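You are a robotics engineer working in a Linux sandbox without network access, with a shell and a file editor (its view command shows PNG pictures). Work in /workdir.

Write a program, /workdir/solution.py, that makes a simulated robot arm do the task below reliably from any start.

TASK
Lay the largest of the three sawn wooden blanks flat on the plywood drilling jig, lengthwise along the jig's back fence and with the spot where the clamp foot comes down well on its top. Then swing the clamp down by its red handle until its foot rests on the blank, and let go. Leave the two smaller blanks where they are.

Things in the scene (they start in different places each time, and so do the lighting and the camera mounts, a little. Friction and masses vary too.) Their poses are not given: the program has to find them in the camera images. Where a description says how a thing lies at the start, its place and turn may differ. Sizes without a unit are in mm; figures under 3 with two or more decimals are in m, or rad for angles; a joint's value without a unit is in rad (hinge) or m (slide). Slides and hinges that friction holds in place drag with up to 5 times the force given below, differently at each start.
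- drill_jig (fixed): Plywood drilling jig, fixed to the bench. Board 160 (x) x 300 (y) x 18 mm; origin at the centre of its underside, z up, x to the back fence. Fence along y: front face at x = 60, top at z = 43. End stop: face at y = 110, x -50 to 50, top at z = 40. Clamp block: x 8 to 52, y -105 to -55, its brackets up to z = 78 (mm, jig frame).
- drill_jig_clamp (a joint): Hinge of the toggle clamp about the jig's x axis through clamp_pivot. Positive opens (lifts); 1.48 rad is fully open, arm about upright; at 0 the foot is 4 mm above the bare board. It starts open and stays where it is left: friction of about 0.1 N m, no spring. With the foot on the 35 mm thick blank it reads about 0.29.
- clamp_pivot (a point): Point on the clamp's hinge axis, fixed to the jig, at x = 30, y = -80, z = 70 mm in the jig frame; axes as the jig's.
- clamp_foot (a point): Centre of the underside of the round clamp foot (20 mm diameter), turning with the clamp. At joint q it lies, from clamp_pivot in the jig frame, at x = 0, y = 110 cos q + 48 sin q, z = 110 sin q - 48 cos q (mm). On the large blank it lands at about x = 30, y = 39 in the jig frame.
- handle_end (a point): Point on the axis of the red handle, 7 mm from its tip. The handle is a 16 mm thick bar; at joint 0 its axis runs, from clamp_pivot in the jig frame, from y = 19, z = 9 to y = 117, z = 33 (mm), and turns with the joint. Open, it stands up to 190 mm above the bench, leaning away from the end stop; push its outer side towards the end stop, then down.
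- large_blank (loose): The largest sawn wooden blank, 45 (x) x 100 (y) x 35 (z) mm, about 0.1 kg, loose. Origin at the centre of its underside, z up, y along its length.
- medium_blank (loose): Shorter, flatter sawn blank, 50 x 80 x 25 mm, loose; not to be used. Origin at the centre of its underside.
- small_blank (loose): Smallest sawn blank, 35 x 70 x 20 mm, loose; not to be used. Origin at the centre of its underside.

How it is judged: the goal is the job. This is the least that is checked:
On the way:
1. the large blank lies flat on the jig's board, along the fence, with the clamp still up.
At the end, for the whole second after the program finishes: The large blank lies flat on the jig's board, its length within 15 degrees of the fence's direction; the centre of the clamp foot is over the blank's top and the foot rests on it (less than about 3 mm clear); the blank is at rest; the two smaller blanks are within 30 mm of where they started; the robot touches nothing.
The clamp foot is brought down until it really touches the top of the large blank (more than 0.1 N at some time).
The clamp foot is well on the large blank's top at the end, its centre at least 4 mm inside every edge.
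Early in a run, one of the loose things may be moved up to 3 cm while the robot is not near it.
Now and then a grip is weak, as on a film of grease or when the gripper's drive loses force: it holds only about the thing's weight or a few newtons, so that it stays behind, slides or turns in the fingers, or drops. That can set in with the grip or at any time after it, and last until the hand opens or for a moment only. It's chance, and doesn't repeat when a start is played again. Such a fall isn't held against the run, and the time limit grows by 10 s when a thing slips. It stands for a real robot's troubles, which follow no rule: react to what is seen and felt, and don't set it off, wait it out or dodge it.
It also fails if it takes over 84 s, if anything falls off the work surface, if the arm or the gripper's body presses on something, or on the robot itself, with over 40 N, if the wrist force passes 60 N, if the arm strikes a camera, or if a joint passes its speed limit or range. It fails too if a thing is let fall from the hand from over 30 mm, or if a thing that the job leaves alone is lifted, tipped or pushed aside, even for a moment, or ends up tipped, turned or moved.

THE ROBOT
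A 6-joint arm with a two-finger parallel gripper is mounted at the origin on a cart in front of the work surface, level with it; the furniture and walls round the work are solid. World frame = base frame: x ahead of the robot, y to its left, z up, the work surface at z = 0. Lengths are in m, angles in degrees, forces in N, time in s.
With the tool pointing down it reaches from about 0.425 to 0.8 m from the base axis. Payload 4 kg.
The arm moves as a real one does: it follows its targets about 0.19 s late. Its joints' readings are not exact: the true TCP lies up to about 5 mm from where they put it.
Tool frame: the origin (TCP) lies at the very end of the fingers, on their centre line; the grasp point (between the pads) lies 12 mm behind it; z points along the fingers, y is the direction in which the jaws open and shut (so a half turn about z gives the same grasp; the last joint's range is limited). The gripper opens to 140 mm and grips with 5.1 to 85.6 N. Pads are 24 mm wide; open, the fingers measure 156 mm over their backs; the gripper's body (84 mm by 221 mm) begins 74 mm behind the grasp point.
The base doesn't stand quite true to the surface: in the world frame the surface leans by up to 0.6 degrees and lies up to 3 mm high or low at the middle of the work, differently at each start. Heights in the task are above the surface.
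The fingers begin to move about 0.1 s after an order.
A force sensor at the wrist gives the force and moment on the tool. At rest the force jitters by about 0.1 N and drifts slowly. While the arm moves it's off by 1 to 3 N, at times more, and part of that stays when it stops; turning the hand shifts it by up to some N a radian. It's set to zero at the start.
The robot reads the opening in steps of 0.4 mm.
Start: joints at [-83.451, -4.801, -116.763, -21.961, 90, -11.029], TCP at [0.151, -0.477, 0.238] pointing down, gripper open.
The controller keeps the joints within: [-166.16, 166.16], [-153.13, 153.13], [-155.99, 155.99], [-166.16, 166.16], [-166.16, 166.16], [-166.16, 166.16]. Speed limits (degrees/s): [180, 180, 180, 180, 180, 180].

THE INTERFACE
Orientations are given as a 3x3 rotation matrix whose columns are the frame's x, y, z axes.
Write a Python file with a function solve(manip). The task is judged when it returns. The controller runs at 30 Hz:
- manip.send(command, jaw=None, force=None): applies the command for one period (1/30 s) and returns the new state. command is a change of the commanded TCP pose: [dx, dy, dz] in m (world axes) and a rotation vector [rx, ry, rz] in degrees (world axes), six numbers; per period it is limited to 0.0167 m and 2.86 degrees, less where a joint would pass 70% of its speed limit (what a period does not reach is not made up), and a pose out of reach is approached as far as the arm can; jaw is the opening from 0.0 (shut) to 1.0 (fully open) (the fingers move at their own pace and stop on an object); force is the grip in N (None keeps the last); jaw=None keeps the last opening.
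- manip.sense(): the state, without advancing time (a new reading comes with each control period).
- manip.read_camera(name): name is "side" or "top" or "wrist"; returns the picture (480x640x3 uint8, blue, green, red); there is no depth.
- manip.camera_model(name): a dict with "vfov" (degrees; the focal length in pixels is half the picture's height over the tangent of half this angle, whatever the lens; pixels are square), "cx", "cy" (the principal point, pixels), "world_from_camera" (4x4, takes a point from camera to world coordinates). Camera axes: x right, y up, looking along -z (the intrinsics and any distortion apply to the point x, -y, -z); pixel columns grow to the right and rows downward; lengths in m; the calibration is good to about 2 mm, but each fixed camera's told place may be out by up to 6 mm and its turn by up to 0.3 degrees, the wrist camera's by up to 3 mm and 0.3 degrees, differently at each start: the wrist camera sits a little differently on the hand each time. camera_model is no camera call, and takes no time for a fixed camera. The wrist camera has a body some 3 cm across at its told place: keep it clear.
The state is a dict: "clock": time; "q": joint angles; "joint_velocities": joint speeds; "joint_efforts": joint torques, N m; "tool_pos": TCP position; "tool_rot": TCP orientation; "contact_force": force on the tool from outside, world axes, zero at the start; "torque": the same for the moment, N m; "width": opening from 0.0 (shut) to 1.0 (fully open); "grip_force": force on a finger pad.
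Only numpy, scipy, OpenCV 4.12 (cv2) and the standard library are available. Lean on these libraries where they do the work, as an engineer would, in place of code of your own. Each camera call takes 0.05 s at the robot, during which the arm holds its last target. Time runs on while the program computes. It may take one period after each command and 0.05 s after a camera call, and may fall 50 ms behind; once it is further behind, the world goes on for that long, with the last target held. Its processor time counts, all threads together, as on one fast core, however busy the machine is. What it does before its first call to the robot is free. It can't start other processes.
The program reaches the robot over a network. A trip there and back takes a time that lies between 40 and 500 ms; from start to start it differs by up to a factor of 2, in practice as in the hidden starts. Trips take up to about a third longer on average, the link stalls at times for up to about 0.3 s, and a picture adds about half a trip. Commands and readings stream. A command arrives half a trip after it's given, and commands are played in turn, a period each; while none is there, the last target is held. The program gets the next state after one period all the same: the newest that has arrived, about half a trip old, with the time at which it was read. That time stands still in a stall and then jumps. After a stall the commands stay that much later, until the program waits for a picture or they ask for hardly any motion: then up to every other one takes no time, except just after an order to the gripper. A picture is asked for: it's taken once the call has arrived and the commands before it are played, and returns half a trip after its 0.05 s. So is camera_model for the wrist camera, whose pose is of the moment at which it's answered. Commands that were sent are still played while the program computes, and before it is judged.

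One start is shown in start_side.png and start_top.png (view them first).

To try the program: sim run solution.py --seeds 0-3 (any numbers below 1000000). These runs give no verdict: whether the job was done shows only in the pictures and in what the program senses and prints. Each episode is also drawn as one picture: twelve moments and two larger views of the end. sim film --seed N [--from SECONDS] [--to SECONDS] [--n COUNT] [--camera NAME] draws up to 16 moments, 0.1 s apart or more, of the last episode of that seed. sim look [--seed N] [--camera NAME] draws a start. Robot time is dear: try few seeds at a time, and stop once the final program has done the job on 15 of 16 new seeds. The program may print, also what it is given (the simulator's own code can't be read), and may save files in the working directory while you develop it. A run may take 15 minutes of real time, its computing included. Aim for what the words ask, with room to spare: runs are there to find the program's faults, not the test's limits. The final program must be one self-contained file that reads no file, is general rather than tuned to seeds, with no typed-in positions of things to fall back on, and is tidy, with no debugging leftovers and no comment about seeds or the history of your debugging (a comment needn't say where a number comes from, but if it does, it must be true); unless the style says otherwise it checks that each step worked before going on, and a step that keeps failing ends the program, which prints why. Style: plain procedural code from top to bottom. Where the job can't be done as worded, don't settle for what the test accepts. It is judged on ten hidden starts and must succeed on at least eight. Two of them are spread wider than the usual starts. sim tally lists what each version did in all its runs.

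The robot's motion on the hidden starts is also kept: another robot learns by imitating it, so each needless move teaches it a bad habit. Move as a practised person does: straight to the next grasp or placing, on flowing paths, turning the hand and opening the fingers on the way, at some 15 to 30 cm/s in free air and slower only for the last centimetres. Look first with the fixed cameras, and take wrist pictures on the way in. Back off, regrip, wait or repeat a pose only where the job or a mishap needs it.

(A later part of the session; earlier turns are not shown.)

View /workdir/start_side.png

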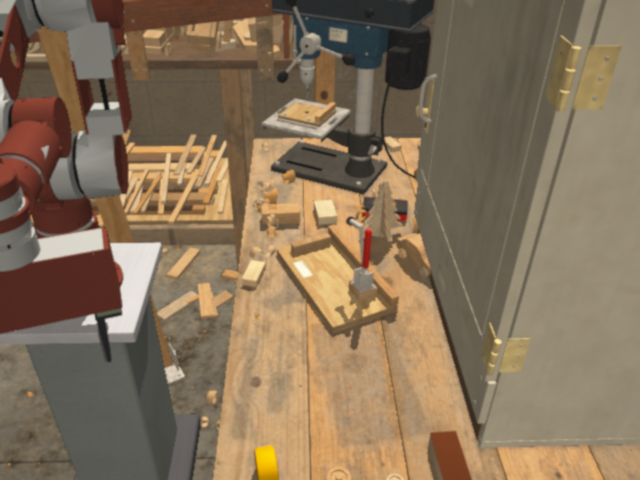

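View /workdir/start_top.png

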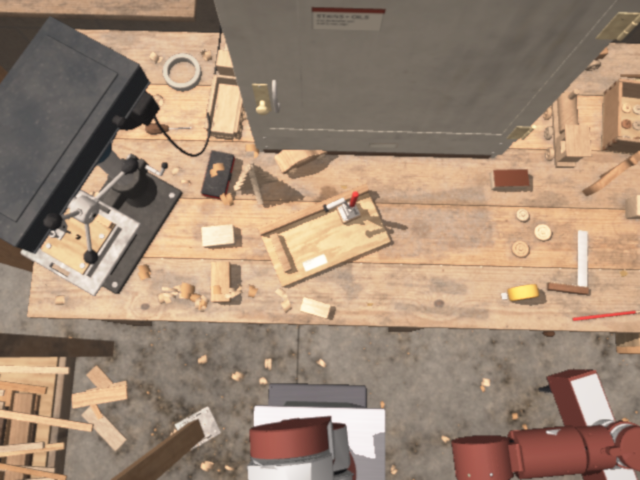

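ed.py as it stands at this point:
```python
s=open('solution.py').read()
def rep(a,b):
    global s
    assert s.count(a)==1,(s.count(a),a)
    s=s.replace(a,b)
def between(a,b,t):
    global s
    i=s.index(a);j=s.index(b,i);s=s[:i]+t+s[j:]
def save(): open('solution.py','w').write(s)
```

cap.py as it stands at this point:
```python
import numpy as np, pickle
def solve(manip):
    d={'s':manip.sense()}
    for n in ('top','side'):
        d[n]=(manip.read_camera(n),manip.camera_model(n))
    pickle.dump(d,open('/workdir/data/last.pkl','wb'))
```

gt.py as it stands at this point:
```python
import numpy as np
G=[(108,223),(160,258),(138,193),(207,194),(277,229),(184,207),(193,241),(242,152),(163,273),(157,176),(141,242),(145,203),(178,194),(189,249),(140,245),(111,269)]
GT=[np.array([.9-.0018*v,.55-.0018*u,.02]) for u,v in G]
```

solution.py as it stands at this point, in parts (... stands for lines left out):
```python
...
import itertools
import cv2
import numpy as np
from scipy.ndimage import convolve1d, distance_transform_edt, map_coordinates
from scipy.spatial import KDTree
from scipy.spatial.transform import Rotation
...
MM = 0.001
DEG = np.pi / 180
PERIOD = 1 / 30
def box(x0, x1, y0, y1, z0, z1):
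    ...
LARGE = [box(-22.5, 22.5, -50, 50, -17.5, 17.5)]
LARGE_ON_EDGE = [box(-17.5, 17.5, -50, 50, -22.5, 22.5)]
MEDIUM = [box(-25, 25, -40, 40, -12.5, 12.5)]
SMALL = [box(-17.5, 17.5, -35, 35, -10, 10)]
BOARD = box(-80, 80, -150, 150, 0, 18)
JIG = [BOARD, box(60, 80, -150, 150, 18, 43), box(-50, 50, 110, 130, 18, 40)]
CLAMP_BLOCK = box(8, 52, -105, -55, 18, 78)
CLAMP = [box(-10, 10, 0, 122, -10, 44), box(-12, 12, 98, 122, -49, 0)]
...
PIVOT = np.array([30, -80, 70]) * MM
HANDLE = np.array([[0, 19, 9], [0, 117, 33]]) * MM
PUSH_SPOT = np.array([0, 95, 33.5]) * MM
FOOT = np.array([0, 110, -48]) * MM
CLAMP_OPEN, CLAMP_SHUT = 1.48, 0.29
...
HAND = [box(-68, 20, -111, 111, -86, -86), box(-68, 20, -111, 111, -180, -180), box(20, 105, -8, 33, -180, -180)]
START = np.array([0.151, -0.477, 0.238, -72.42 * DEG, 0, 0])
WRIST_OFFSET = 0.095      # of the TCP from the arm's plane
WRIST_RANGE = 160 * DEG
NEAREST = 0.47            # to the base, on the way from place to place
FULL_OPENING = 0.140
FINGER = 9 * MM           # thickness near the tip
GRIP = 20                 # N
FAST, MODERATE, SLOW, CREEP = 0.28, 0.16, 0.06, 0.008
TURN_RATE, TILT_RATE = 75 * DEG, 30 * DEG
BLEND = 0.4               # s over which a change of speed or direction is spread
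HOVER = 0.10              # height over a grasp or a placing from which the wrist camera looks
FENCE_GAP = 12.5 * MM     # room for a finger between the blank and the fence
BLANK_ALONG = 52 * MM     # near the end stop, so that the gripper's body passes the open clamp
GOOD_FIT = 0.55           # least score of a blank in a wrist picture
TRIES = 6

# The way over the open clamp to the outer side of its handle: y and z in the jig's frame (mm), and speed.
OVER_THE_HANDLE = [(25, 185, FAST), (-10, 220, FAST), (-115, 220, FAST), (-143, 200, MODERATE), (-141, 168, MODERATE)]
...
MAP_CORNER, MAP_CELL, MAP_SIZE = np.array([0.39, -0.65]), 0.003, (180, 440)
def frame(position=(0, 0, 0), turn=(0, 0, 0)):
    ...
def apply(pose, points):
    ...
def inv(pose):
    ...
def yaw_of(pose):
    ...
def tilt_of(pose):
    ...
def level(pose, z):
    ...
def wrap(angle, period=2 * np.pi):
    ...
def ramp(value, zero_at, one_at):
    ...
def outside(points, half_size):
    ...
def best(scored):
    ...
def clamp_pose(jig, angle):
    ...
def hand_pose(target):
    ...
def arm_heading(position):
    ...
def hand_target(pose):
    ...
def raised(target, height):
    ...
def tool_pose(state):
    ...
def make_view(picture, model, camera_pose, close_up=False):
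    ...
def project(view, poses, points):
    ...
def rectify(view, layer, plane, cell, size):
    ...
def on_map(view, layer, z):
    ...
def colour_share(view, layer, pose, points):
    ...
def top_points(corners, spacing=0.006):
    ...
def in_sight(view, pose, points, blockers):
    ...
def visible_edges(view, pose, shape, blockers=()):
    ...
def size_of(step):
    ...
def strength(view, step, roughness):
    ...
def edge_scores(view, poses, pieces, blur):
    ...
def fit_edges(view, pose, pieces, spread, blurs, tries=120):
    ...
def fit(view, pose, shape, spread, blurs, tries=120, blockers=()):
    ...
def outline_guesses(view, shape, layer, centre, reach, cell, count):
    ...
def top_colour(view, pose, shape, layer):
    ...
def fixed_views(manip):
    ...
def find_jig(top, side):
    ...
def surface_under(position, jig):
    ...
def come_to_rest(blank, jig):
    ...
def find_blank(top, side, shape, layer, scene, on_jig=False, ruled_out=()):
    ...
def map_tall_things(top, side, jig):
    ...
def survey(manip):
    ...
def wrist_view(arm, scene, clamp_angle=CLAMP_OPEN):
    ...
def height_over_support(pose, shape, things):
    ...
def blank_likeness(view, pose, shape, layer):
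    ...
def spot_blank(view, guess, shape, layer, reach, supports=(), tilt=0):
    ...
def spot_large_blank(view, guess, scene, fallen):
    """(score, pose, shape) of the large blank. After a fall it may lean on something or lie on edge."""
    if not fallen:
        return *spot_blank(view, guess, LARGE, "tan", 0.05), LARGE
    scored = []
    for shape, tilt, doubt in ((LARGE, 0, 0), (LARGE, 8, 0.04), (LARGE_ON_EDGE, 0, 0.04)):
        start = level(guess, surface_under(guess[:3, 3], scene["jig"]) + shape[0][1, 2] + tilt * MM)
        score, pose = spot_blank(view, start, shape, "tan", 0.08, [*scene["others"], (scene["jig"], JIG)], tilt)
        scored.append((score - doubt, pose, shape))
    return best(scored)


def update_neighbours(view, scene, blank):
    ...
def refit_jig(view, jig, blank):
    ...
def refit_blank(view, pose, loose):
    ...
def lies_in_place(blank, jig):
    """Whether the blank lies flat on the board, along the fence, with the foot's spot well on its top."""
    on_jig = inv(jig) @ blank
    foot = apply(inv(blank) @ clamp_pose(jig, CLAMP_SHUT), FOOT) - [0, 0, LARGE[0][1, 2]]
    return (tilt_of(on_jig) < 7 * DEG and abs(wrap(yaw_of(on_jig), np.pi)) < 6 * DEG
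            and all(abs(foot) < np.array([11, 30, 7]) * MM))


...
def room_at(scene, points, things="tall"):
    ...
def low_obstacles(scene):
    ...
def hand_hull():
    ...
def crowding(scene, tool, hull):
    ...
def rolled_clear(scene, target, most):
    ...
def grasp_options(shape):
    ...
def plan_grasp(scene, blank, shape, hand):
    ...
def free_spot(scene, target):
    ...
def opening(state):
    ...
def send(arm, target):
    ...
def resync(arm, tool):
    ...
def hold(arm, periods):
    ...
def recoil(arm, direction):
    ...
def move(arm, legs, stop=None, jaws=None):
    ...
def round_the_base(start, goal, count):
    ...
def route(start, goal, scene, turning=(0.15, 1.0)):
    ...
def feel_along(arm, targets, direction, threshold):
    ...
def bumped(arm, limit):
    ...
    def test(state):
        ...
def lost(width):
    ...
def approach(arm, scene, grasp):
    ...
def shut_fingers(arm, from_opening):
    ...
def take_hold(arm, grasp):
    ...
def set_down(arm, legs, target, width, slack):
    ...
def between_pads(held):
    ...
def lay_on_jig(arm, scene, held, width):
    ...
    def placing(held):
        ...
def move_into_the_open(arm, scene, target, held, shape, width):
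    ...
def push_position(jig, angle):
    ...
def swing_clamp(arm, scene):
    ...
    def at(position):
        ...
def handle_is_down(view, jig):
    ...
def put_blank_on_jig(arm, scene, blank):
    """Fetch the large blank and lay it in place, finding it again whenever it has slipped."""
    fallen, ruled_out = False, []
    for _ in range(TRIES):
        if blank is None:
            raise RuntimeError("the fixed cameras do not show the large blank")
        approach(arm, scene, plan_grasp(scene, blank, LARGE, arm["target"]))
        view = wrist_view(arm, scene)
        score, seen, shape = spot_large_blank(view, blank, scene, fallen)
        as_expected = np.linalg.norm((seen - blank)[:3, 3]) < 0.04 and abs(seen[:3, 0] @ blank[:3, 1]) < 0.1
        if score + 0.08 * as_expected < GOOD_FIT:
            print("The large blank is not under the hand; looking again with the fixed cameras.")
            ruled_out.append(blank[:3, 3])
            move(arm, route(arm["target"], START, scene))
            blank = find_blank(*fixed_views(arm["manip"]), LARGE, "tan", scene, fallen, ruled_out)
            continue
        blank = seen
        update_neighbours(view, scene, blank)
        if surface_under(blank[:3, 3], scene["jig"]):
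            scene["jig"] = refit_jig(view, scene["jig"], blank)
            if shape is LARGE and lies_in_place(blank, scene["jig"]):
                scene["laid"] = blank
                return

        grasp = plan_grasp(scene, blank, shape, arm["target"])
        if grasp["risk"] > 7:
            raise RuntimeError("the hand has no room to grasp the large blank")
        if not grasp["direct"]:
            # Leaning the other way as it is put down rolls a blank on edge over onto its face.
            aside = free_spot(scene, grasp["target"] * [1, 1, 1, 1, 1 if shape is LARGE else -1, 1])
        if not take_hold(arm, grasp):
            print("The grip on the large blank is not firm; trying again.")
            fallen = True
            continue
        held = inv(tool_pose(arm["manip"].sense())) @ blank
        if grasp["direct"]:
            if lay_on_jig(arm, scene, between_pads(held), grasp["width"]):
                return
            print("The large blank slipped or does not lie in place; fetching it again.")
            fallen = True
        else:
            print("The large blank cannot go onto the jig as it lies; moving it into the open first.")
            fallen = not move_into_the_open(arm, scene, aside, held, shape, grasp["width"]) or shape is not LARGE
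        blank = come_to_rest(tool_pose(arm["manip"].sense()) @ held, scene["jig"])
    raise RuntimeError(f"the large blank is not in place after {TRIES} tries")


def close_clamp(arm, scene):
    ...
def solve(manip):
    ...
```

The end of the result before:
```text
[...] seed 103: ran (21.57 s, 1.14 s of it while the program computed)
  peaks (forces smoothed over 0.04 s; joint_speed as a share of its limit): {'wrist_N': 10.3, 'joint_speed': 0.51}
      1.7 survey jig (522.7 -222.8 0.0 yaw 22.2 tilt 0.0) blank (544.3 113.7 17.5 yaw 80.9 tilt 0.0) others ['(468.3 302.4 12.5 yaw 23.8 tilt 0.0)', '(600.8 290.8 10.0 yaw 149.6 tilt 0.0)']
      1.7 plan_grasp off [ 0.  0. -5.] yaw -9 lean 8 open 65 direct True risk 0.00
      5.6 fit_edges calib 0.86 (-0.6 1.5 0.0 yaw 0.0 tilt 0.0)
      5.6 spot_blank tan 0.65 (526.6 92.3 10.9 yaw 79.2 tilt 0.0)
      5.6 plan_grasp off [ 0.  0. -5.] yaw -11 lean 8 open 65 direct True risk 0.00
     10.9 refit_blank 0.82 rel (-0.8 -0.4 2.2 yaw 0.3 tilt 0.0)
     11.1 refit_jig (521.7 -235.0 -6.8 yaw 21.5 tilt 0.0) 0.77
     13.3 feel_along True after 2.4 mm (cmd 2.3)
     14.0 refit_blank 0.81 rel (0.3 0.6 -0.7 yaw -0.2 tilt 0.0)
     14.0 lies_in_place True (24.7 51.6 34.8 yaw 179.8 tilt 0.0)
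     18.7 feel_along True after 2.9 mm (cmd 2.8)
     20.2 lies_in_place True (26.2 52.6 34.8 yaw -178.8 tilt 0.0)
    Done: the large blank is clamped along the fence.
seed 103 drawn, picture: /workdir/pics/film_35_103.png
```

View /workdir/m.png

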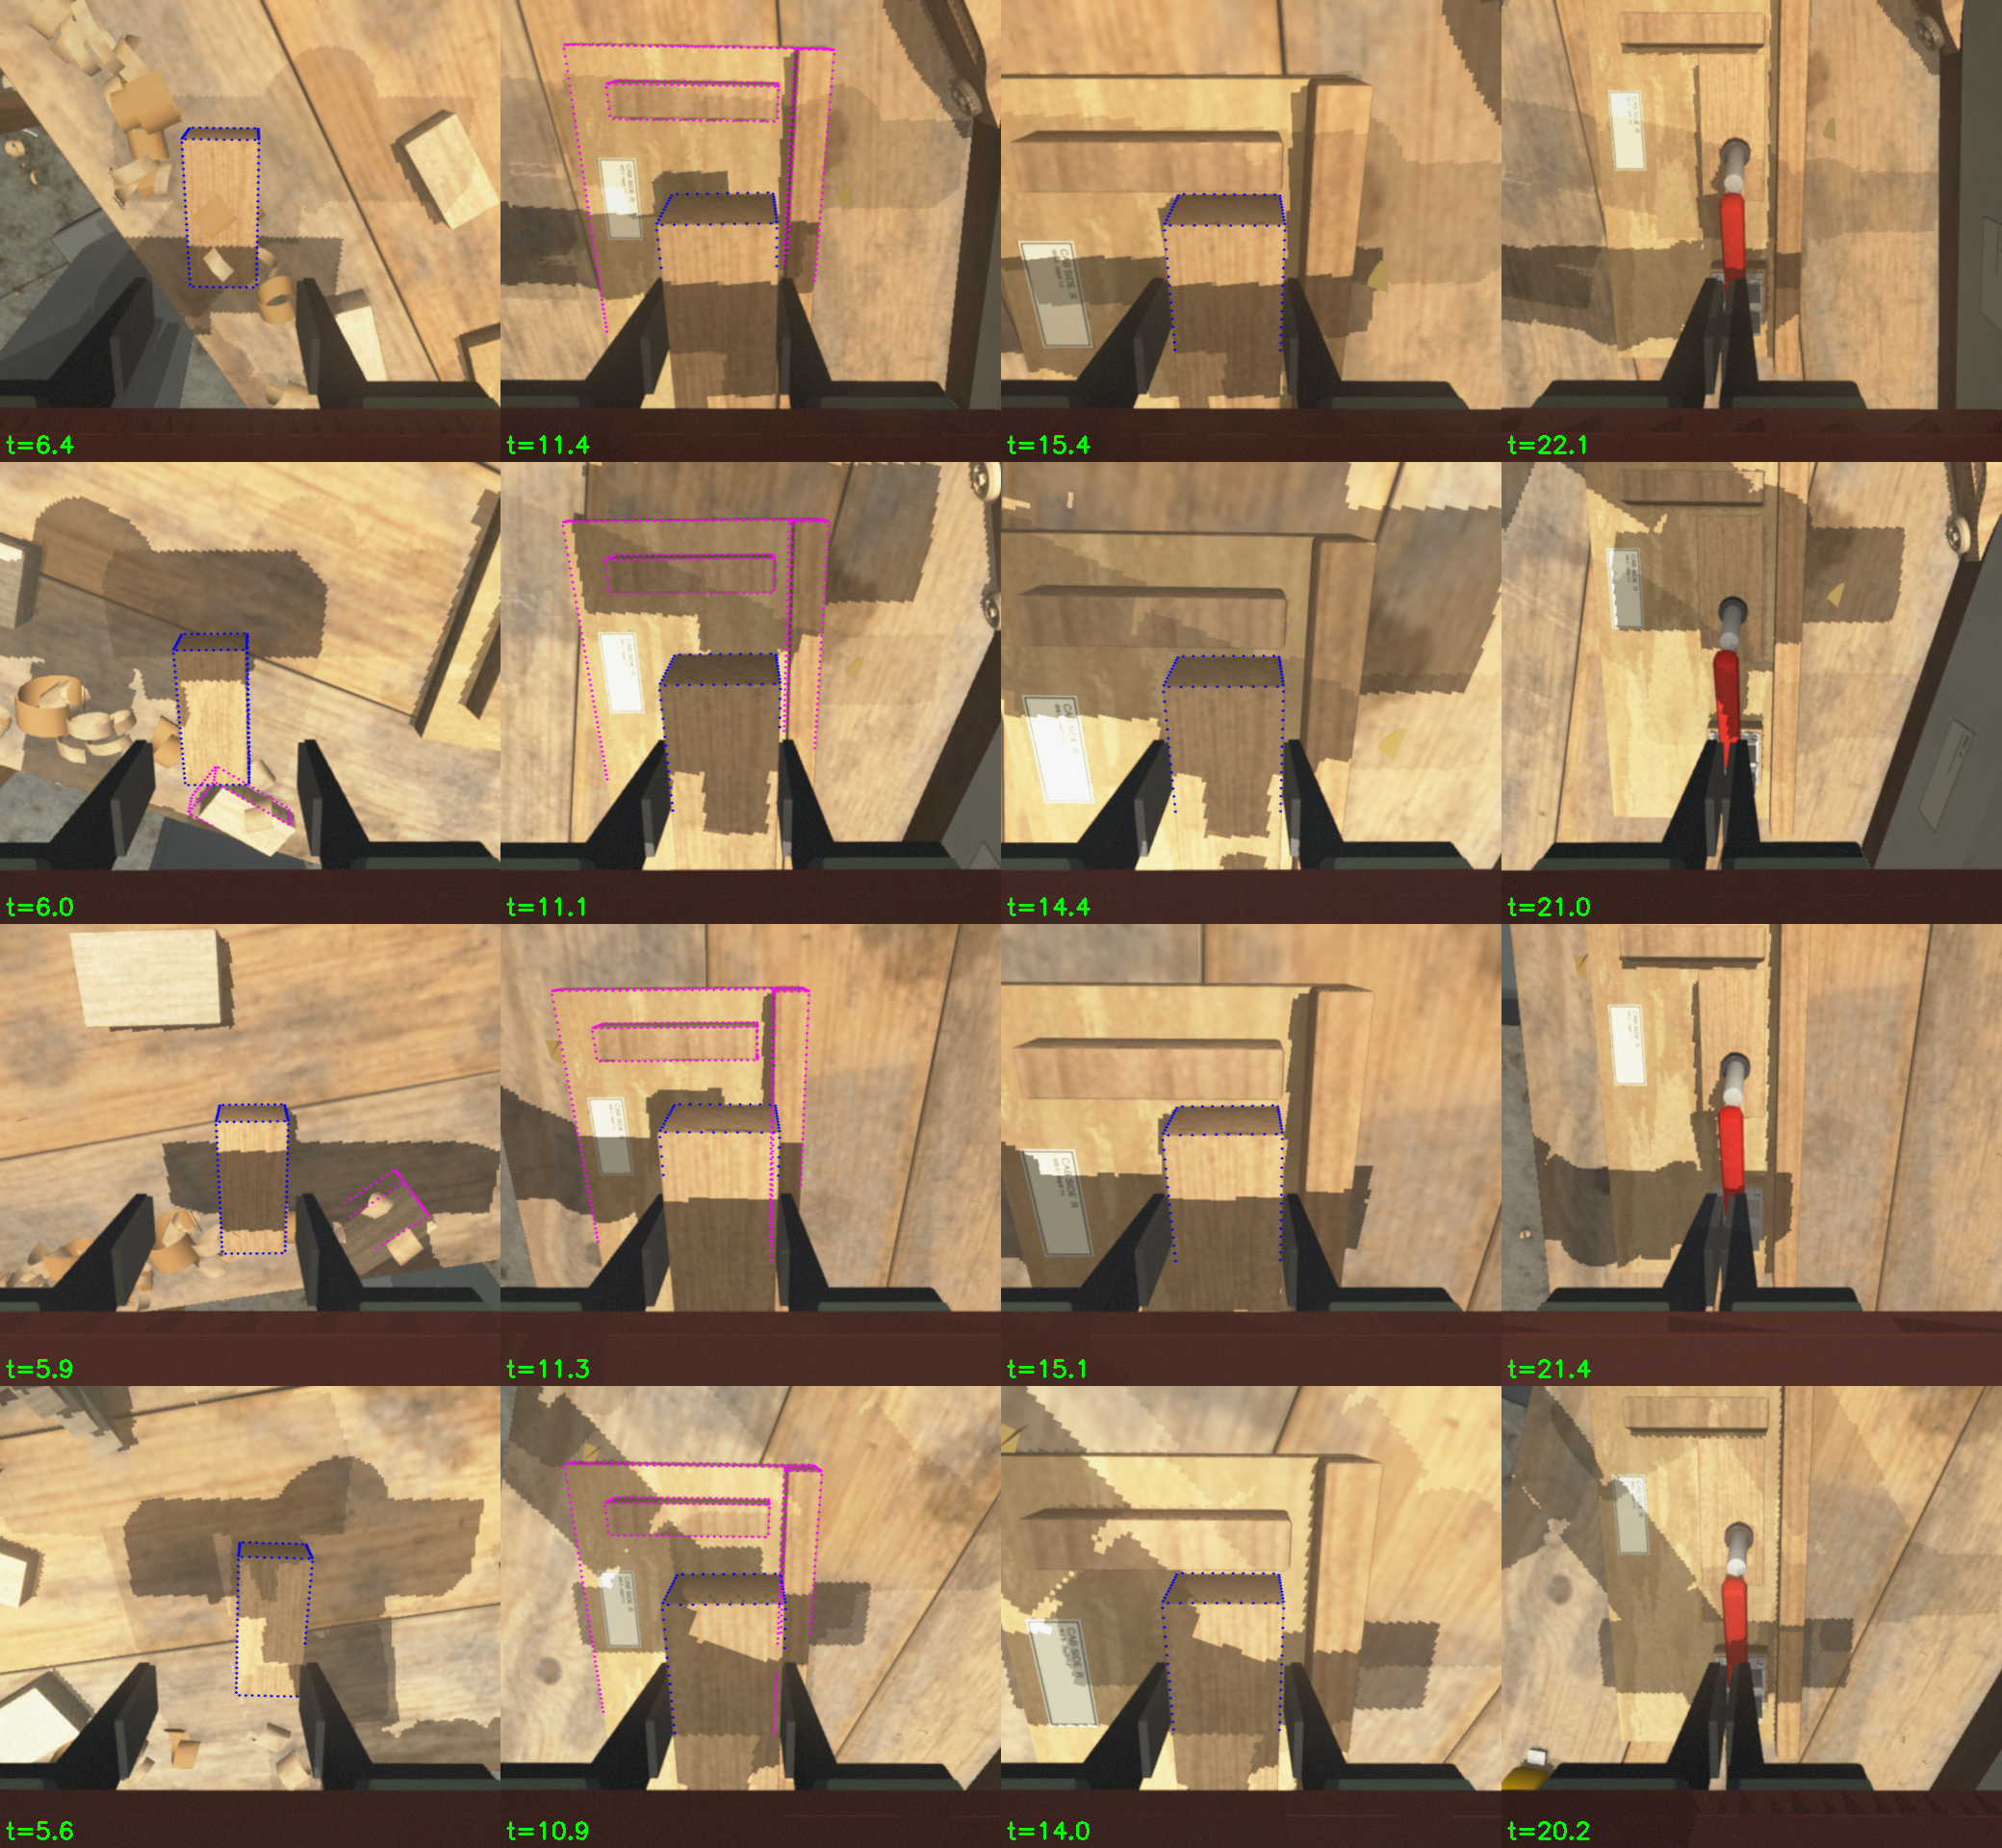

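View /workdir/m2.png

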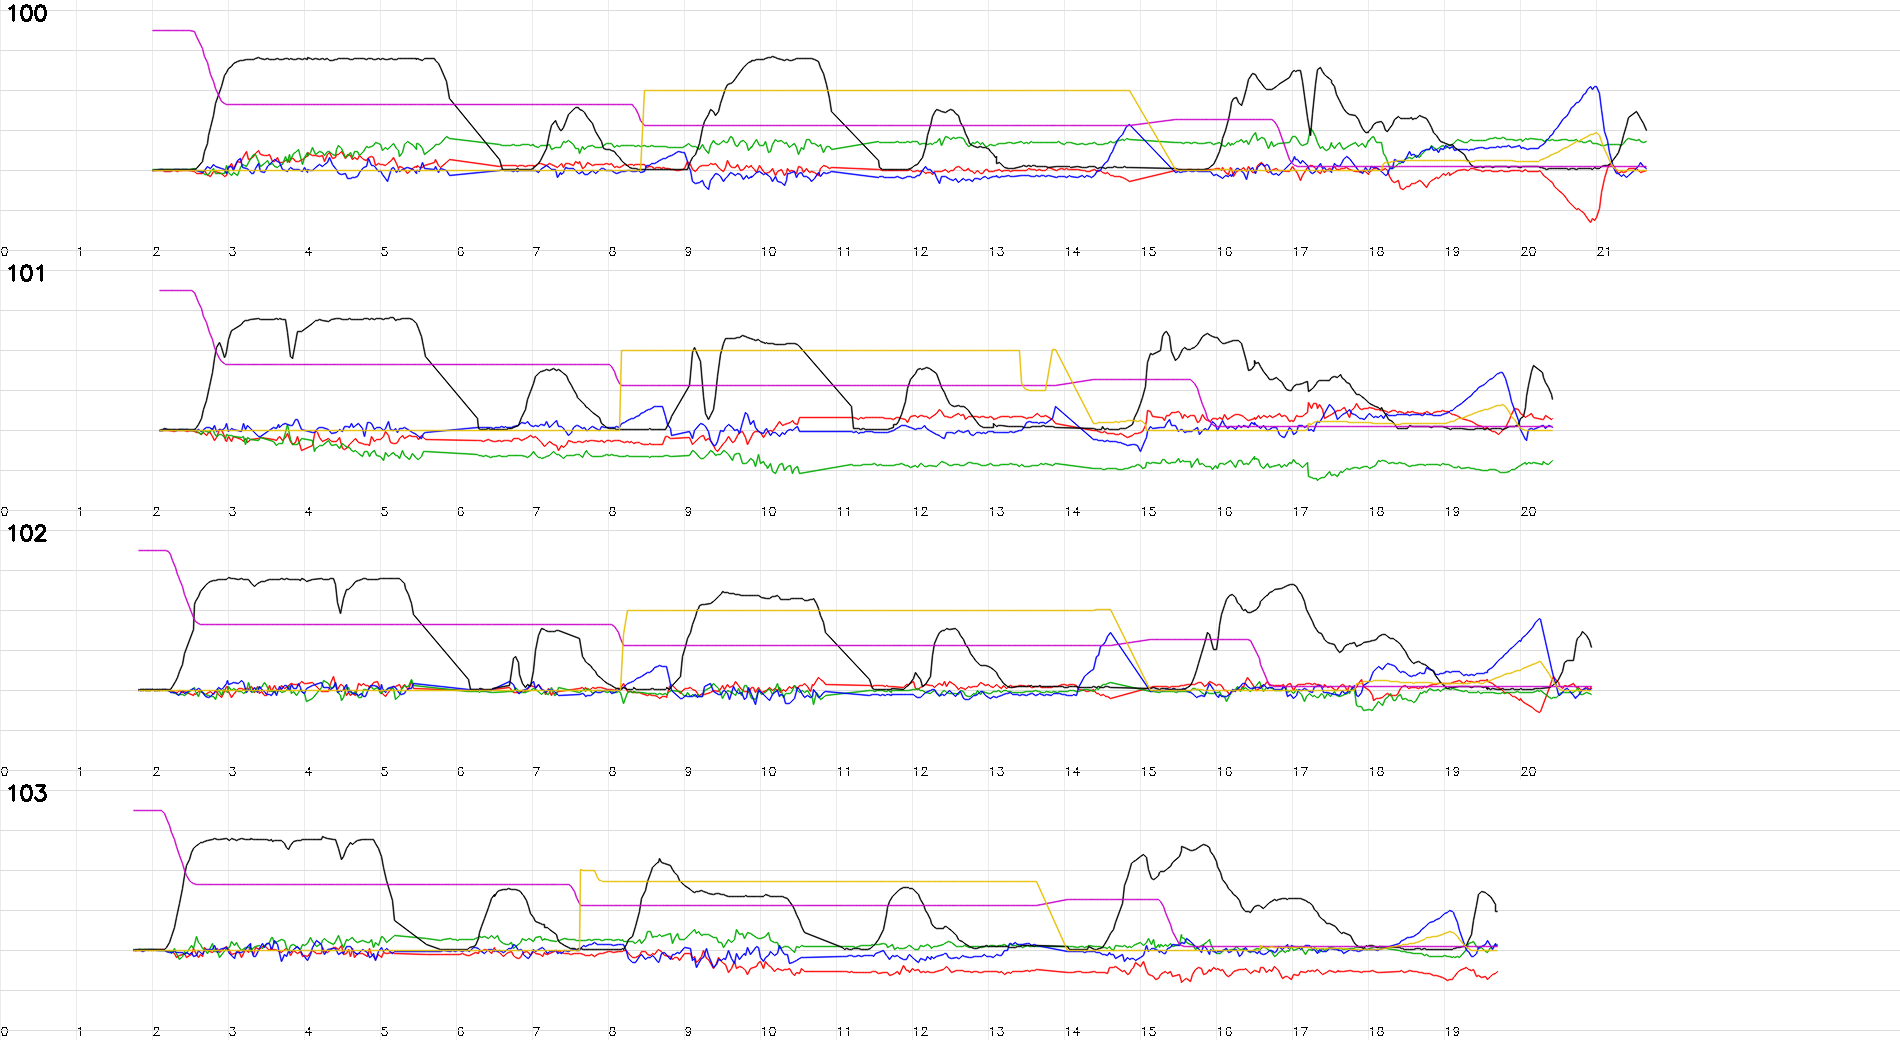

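```bash
cd /workdir; python3 - <<'E'
from ed import *
rep('FENCE_GAP = 12.5 * MM ','FENCE_GAP = 13.5 * MM ')
rep(', FOOT) - [0, 0, LARGE[0][1, 2]]\n',', FOOT)\n    over_board = on_jig[2, 3] - LARGE[0][1, 2] - BOARD[1, 2]\n')
rep('and all(abs(foot) < np.array([11, 30, 7]) * MM))','and abs(over_board) < 8 * MM and abs(foot[0]) < 12 * MM and abs(foot[1]) < 30 * MM)')
rep('"tan", 0.05), LARGE','"tan", 0.055), LARGE')
rep('[:3, 3]) < 0.04 and','[:3, 3]) < 0.045 and')
save()
E
sim run solution.py --seeds 200-207
cat > ends.py <<'E'
import sys,glob,cv2,numpy as np
a=[]
for s in sys.argv[1:]:
    f=sorted(glob.glob(f'pics/film_*_{s}.png'))[-1];im=cv2.imread(f)
    r=np.hstack([cv2.resize(im[50:200,100:220],(240,300)),cv2.resize(im[500:650,1000:1120],(240,300)),im[675:975,130:400],im[775:1075,740:960]]);cv2.putText(r,s,(5,25),0,.8,(0,255,0),2);a.append(r)
cv2.imwrite('m.png',np.vstack([np.hstack(a[i:i+2]) for i in range(0,len(a),2)]))
E
python3 ends.py $(seq 200 207)
```

View /workdir/m.png

```text
seed 200: ran (20.82 s, 1.07 s of it while the program computed)
  peaks (forces smoothed over 0.04 s; joint_speed as a share of its limit): {'wrist_N': 18.24, 'joint_speed': 0.35}
  printed:
    Done: the large blank is clamped along the fence.
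seed 201: ran (21.93 s, 1.12 s of it while the program computed)
  peaks (forces smoothed over 0.04 s; joint_speed as a share of its limit): {'wrist_N': 13.15, 'joint_speed': 0.49}
  printed:
    Done: the large blank is clamped along the fence.
seed 202: ran (23.17 s, 1.06 s of it while the program computed)
  peaks (forces smoothed over 0.04 s; joint_speed as a share of its limit): {'wrist_N': 21.1, 'joint_speed': 0.34}
  printed:
    Done: the large blank is clamped along the fence.
seed 203: ran (31.72 s, 1.34 s of it while the program computed)
  peaks (forces smoothed over 0.04 s; joint_speed as a share of its limit): {'wrist_N': 16.16, 'joint_speed': 0.43}
  printed:
    The large blank cannot go onto the jig as it lies; moving it into the open first.
    Done: the large blank is clamped along the fence.
seed 204: ran (22.22 s, 1.09 s of it while the program computed)
  peaks (forces smoothed over 0.04 s; joint_speed as a share of its limit): {'wrist_N': 18.44, 'joint_speed': 0.37}
  printed:
    Done: the large blank is clamped along the fence.
seed 205: ran (21.86 s, 1.14 s of it while the program computed)
  peaks (forces smoothed over 0.04 s; joint_speed as a share of its limit): {'wrist_N': 19.83, 'joint_speed': 0.46}
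  printed:
    Done: the large blank is clamped along the fence.
seed 206: ran (31.42 s, 1.44 s of it while the program computed)
  peaks (forces smoothed over 0.04 s; joint_speed as a share of its limit): {'wrist_N': 18.07, 'joint_speed': 0.4}
  printed:
    The large blank cannot go onto the jig as it lies; moving it into the open first.
    Done: the large blank is clamped along the fence.
seed 207: ran (20.68 s, 1.01 s of it while the program computed)
  peaks (forces smoothed over 0.04 s; joint_speed as a share of its limit): {'wrist_N': 13.92, 'joint_speed': 0.3}
  printed:
    Done: the large blank is clamped along the fence.
seed 200 drawn, picture: /workdir/pics/film_43_200.png
seed 201 drawn, picture: /workdir/pics/film_43_201.png
seed 202 drawn, picture: /workdir/pics/film_43_202.png
seed 203 drawn, picture: /workdir/pics/film_43_203.png
seed 204 drawn, picture: /workdir/pics/film_43_204.png
seed 205 drawn, picture: /workdir/pics/film_43_205.png
seed 206 drawn, picture: /workdir/pics/film_43_206.png
seed 207 drawn, picture: /workdir/pics/film_43_207.png
8 run
```

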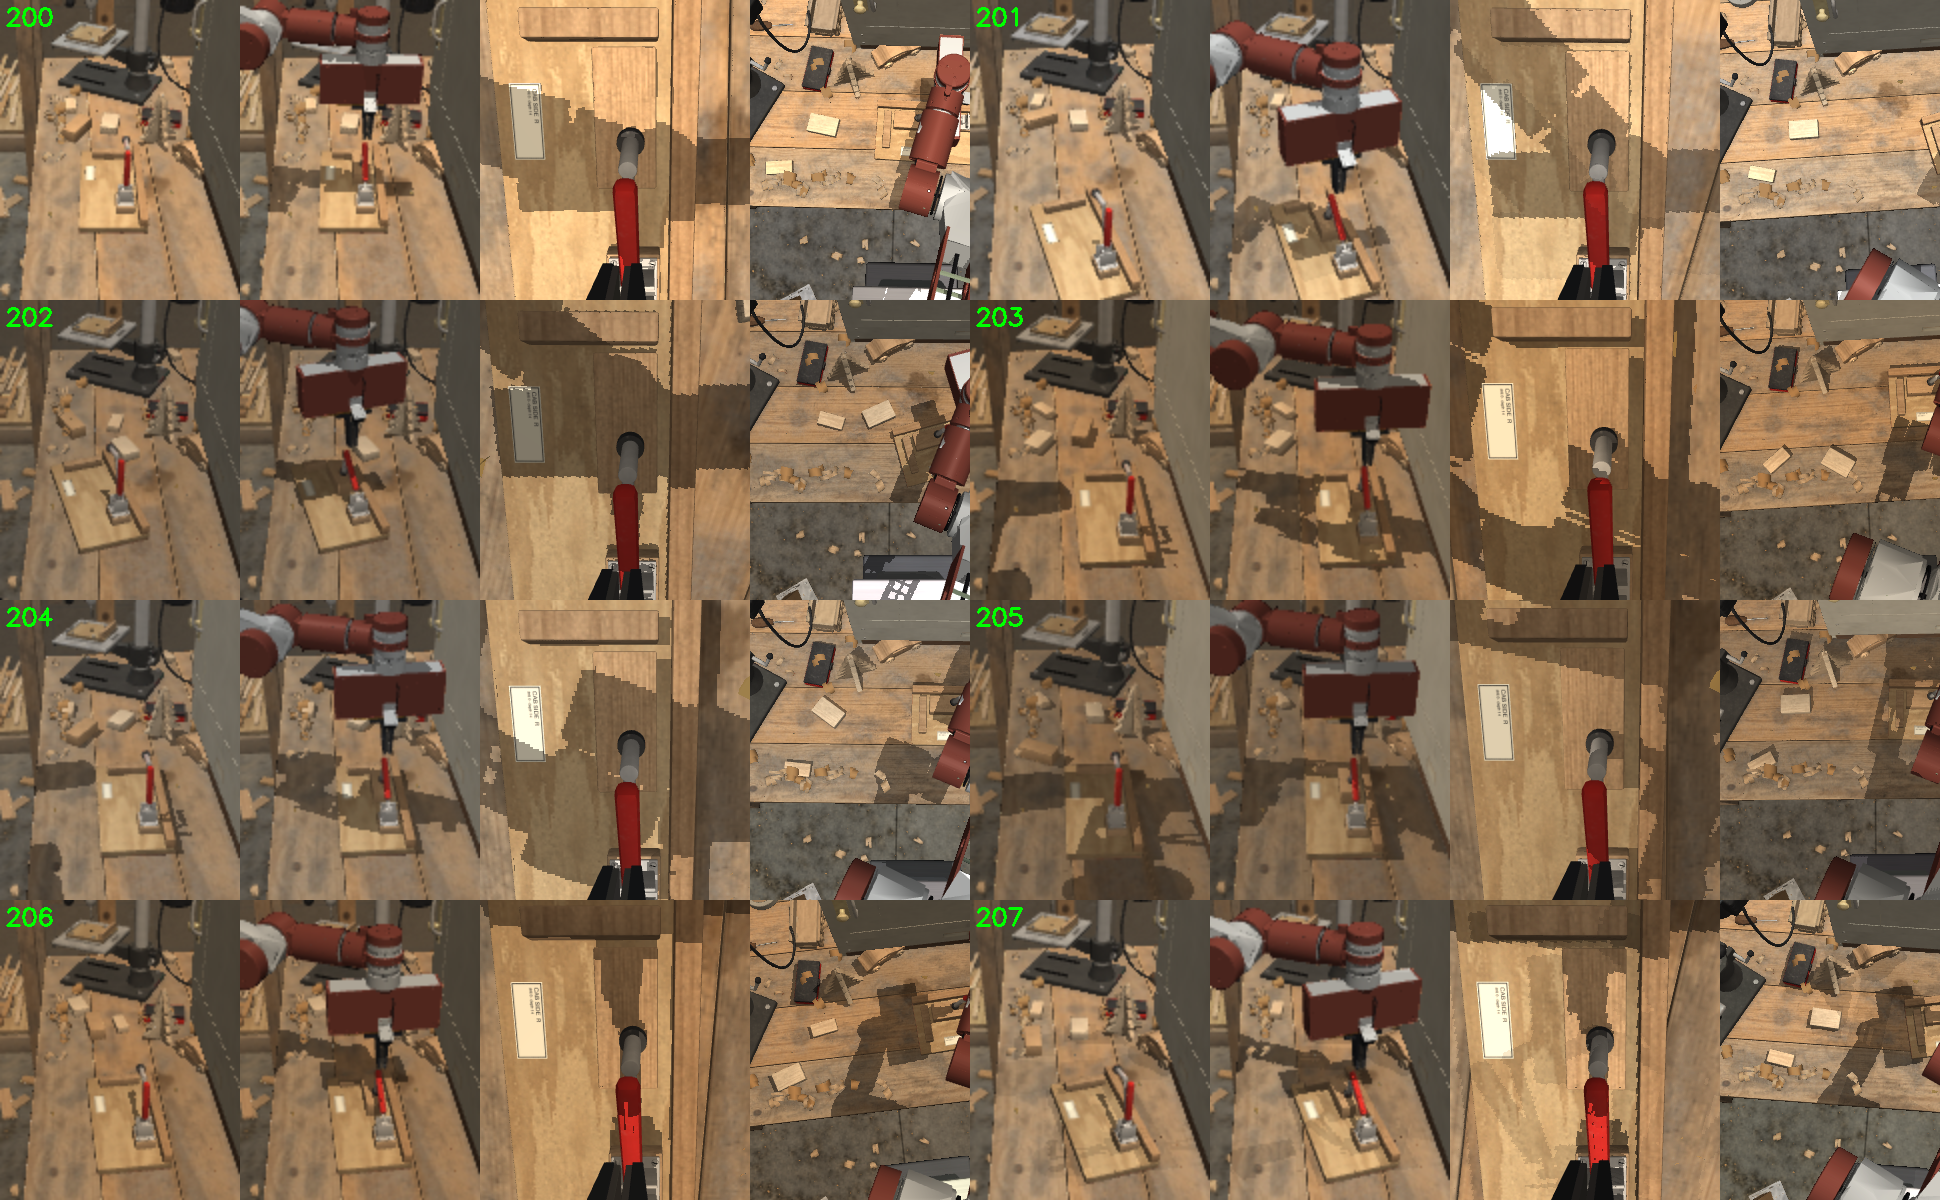

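```bash
cd /workdir; sim run cap.py --seeds 205 | head -1; mv data/last.pkl data/c_205.pkl; cat > t13.py <<'E'
import pickle,solution as V
from solution import *
from gt import GT
class M:
    def __init__(s,d): s.d=d
    def camera_model(s,n): return s.d[n][1]
    def read_camera(s,n): return s.d[n][0]
d=pickle.load(open('data/c_205.pkl','rb'));top,side=fixed_views(M(d))
g=lambda x:cv2.cvtColor(np.uint8(x*255),8)
cv2.imwrite('m.png',np.vstack([np.hstack([d['top'][0],g(top['tan']),g(top['grey'])]),np.hstack([d['side'][0],g(top['dull']),g(top['pale'])])]))
for s in range(16):
  o=[]
  for gain,off in((1,0),(.55,0),(.55,.1),(.7,0)):
    d=pickle.load(open(f'data/c_{s}.pkl','rb'))
    for n,v in zip(('top','side'),fixed_views(M(d))):
        y=GT[s][1]+off;u,w=project(v,np.eye(4),[[.36,y-.1,.02],[.8,y-.1,.02],[.8,y+.1,.02],[.36,y+.1,.02]])
        m=cv2.GaussianBlur(cv2.fillPoly(np.zeros((480,640),np.float32),[np.int32(np.c_[u,w])],1),(0,0),.8)
        d[n]=(np.uint8(d[n][0]*(1-(1-gain)*m[...,None])),d[n][1])
    try: sc,b=survey(M(d));o.append('none' if b is None else 'ok' if np.linalg.norm(b[:3,3]-GT[s])<.02 else str(b[:2,3].round(2)))
    except RuntimeError as e: o.append('nojig')
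  print(s,o)
E
OMP_NUM_THREADS=1 python3 t13.py
```

View /workdir/m.png

```text
seed 205: ran (1.98 s)
0 ['ok', 'none', 'ok', 'ok']
1 ['ok', '[0.55 0.39]', 'ok', 'ok']
2 ['ok', 'none', 'none', 'ok']
3 ['ok', '[0.53 0.33]', 'none', 'ok']
4 ['ok', 'none', 'ok', 'none']
5 ['ok', '[0.53 0.37]', 'none', '[0.53 0.37]']
6 ['ok', '[0.53 0.36]', 'ok', 'ok']
7 ['ok', '[0.53 0.27]', '[0.53 0.37]', 'ok']
8 ['ok', 'none', 'none', 'none']
9 ['ok', 'none', 'none', 'ok']
10 ['ok', 'none', 'none', 'ok']
11 ['ok', 'none', 'none', 'ok']
12 ['ok', '[0.53 0.38]', 'ok', '[0.53 0.38]']
13 ['ok', '[0.6  0.08]', 'ok', 'ok']
14 ['ok', 'none', 'ok', 'ok']
15 ['ok', 'none', 'none', 'none']
```

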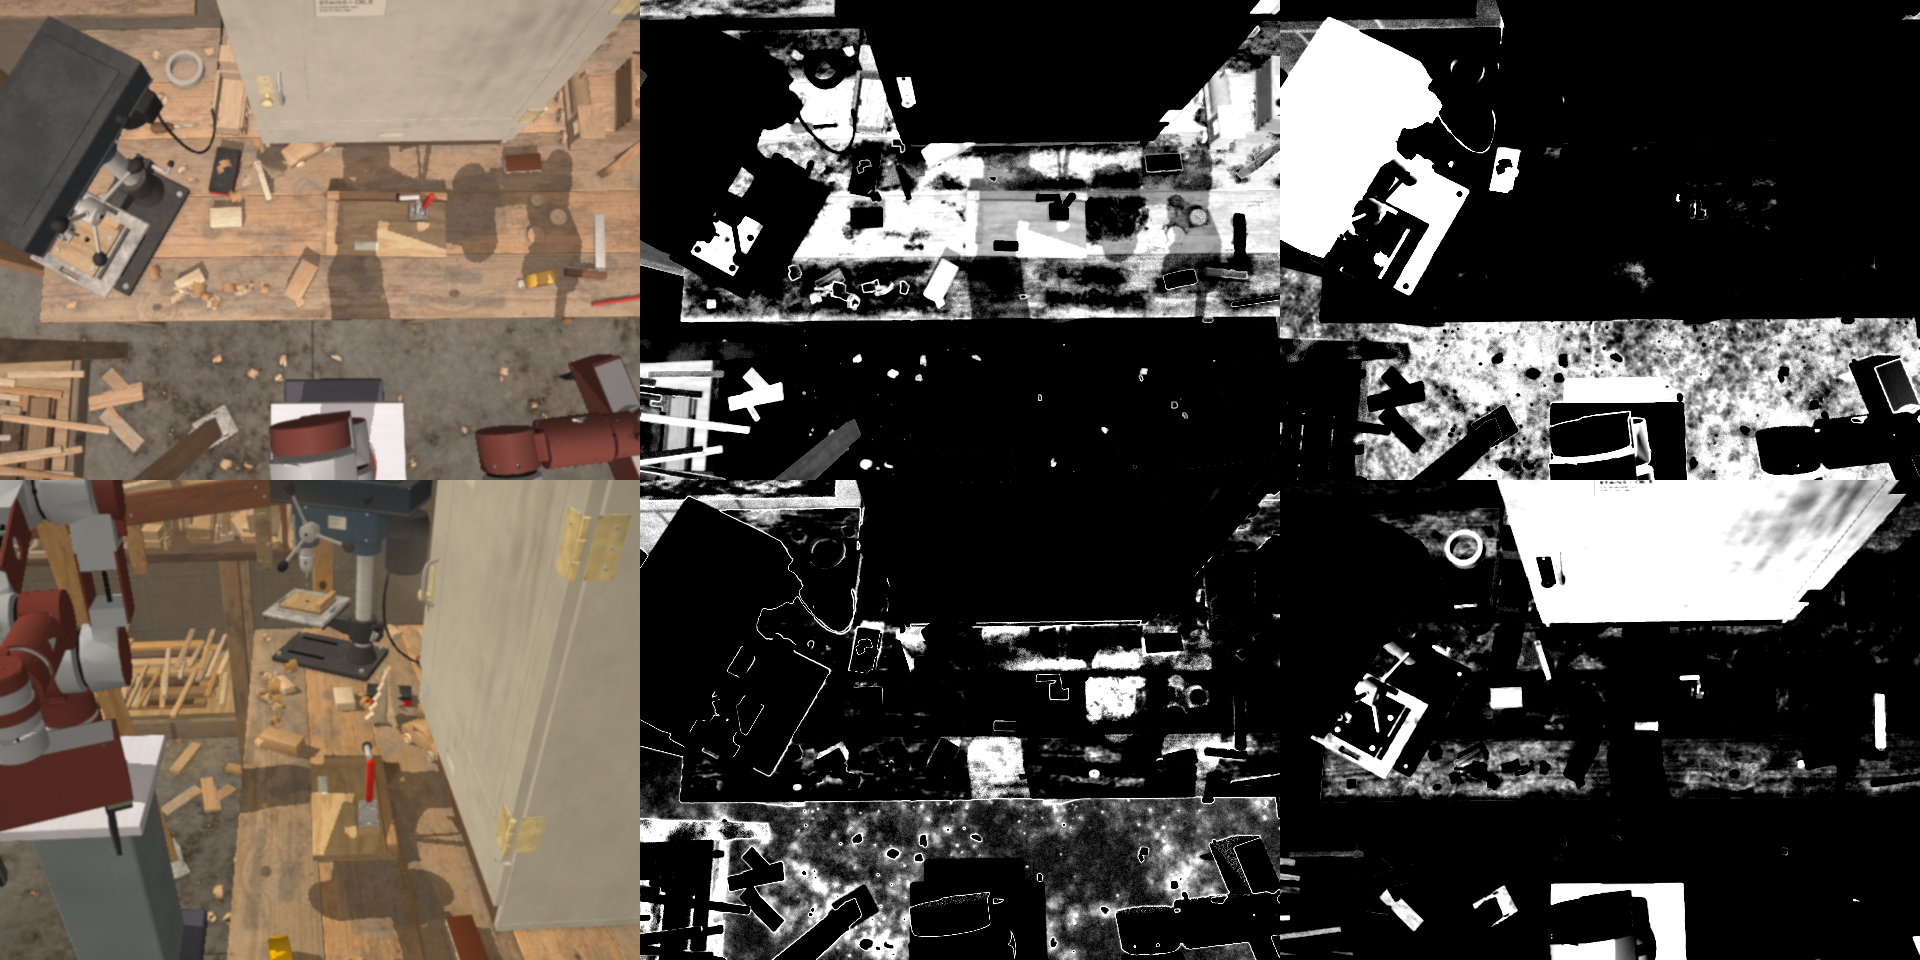

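```bash
cd /workdir; cat > t14.py <<'E'
import pickle
from solution import *
np.set_printoptions(precision=2,suppress=True,linewidth=220,floatmode='fixed',sign=' ')
class M:
    def __init__(s,d): s.d=d
    def camera_model(s,n): return s.d[n][1]
    def read_camera(s,n): return s.d[n][0]
for s in [*range(16),205]:
    d=pickle.load(open(f'data/c_{s}.pkl','rb'));top,_=fixed_views(M(d));T=on_map(top,'tone',0);b=T[60:-60,:120];w=np.median(b[b[...,1]>.35],0)
    def at(x,y): i,j=((np.array([x,y])-MAP_CORNER)/MAP_CELL).astype(int);return np.median(T[j-4:j+5,i-4:i+5].reshape(-1,3),0)-w
    print(s,w,'cab',at(.835,-.2),'base',at(.64,.43),'stain',at(.59,-.33),'plank',at(.42,-.38),at(.42,-.05),at(.42,-.2))
E
python3 t14.py
```

```text
0 [ 5.30  0.57  0.34] cab [-0.36 -0.31 -0.20] base [-0.57 -0.37 -0.21] stain [-0.05 -0.07 -0.01] plank [ 0.02 -0.06 -0.02] [ 0.06  0.08 -0.02] [ 0.02 -0.05 -0.05]
1 [ 5.28  0.66  0.39] cab [-0.46 -0.31 -0.21] base [-0.63 -0.38 -0.24] stain [-0.04 -0.09 -0.02] plank [ 0.03 -0.02 -0.02] [-0.01 -0.09 -0.04] [ 0.03 -0.05 -0.03]
2 [ 5.35  0.57  0.32] cab [-0.60 -0.29 -0.17] base [-0.61 -0.39 -0.23] stain [-0.07 -0.04  0.04] plank [-0.01 -0.05 -0.01] [ 0.02 -0.07 -0.03] [ 0.00 -0.07 -0.02]
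3 [ 5.31  0.55  0.35] cab [-0.43 -0.31 -0.21] base [-0.61 -0.37 -0.22] stain [-0.07 -0.04  0.02] plank [ 0.02 -0.06 -0.03] [ 0.02  0.05 -0.01] [-0.01 -0.05 -0.03]
4 [ 5.39  0.57  0.30] cab [-0.65 -0.30 -0.16] base [-0.82 -0.51 -0.24] stain [-0.03 -0.08  0.01] plank [ 0.04 -0.04 -0.05] [ 0.02 -0.08 -0.04] [ 0.03  0.05 -0.05]
5 [ 5.40  0.60  0.31] cab [-0.72 -0.28 -0.13] base [-0.81 -0.57 -0.26] stain [-0.01 -0.06 -0.03] plank [ 0.03 -0.04 -0.04] [ 0.02 -0.06 -0.03] [ 0.02 -0.06 -0.03]
6 [ 5.29  0.55  0.35] cab [-0.55 -0.30 -0.19] base [-0.73 -0.39 -0.21] stain [-0.04 -0.06 -0.01] plank [ 0.03 -0.06 -0.03] [ 0.06  0.09 -0.01] [ 0.11  0.07 -0.07]
7 [ 5.26  0.58  0.36] cab [-0.65 -0.34 -0.23] base [-0.73 -0.50 -0.29] stain [-0.05 -0.08 -0.02] plank [ 0.03 -0.05 -0.05] [ 0.02 -0.08 -0.04] [ 0.13  0.05 -0.07]
8 [ 5.37  0.67  0.35] cab [-0.61 -0.28 -0.14] base [-0.78 -0.66 -0.31] stain [-0.04 -0.03  0.04] plank [ 0.03 -0.05 -0.03] [ 0.03  0.01 -0.06] [ 0.02 -0.06 -0.03]
9 [ 5.38  0.55  0.30] cab [-0.60 -0.28 -0.15] base [-0.72 -0.45 -0.22] stain [-0.06 -0.02  0.05] plank [ 0.01 -0.06 -0.01] [ 0.01 -0.06 -0.03] [-0.02 -0.08 -0.02]
10 [ 5.28  0.61  0.39] cab [-0.29 -0.31 -0.21] base [-0.56 -0.32 -0.18] stain [ 0.11  0.02 -0.07] plank [ 0.02 -0.04 -0.02] [-0.00 -0.08 -0.03] [ 0.01 -0.06 -0.03]
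11 [ 5.28  0.58  0.36] cab [-0.46 -0.32 -0.21] base [-0.61 -0.38 -0.22] stain [-0.25 -0.01 -0.06] plank [ 0.03 -0.04 -0.01] [ 0.02 -0.10 -0.04] [ 0.03 -0.05 -0.01]
12 [ 5.37  0.51  0.29] cab [-0.64 -0.28 -0.17] base [-0.71 -0.41 -0.21] stain [-0.04 -0.05  0.02] plank [ 0.02 -0.03 -0.02] [ 0.01 -0.07 -0.03] [ 0.02 -0.05 -0.03]
13 [ 5.30  0.54  0.32] cab [-0.36 -0.28 -0.19] base [-0.54 -0.31 -0.17] stain [-0.06 -0.05 -0.00] plank [ 0.01 -0.05 -0.02] [ 0.01 -0.06 -0.03] [ 0.00 -0.08 -0.04]
14 [ 5.28  0.59  0.37] cab [-0.25 -0.29 -0.20] base [-0.63 -0.37 -0.22] stain [-0.05 -0.09 -0.02] plank [ 0.02 -0.03 -0.02] [ 0.00 -0.08 -0.03] [ 0.02 -0.05 -0.03]
15 [ 5.41  0.55  0.28] cab [-0.66 -0.24 -0.10] base [-0.69 -0.32 -0.07] stain [-0.03 -0.05  0.01] plank [ 0.02 -0.04 -0.03] [ 0.01 -0.07 -0.03] [ 0.02 -0.06 -0.04]
205 [ 5.11  0.56  0.36] cab [ 0.18 -0.27 -0.20] base [-0.56 -0.36 -0.23] stain [-0.37 -0.10 -0.04] plank [ 0.06 -0.03 -0.02] [-0.31 -0.10 -0.05] [ 0.05 -0.06 -0.03]
```

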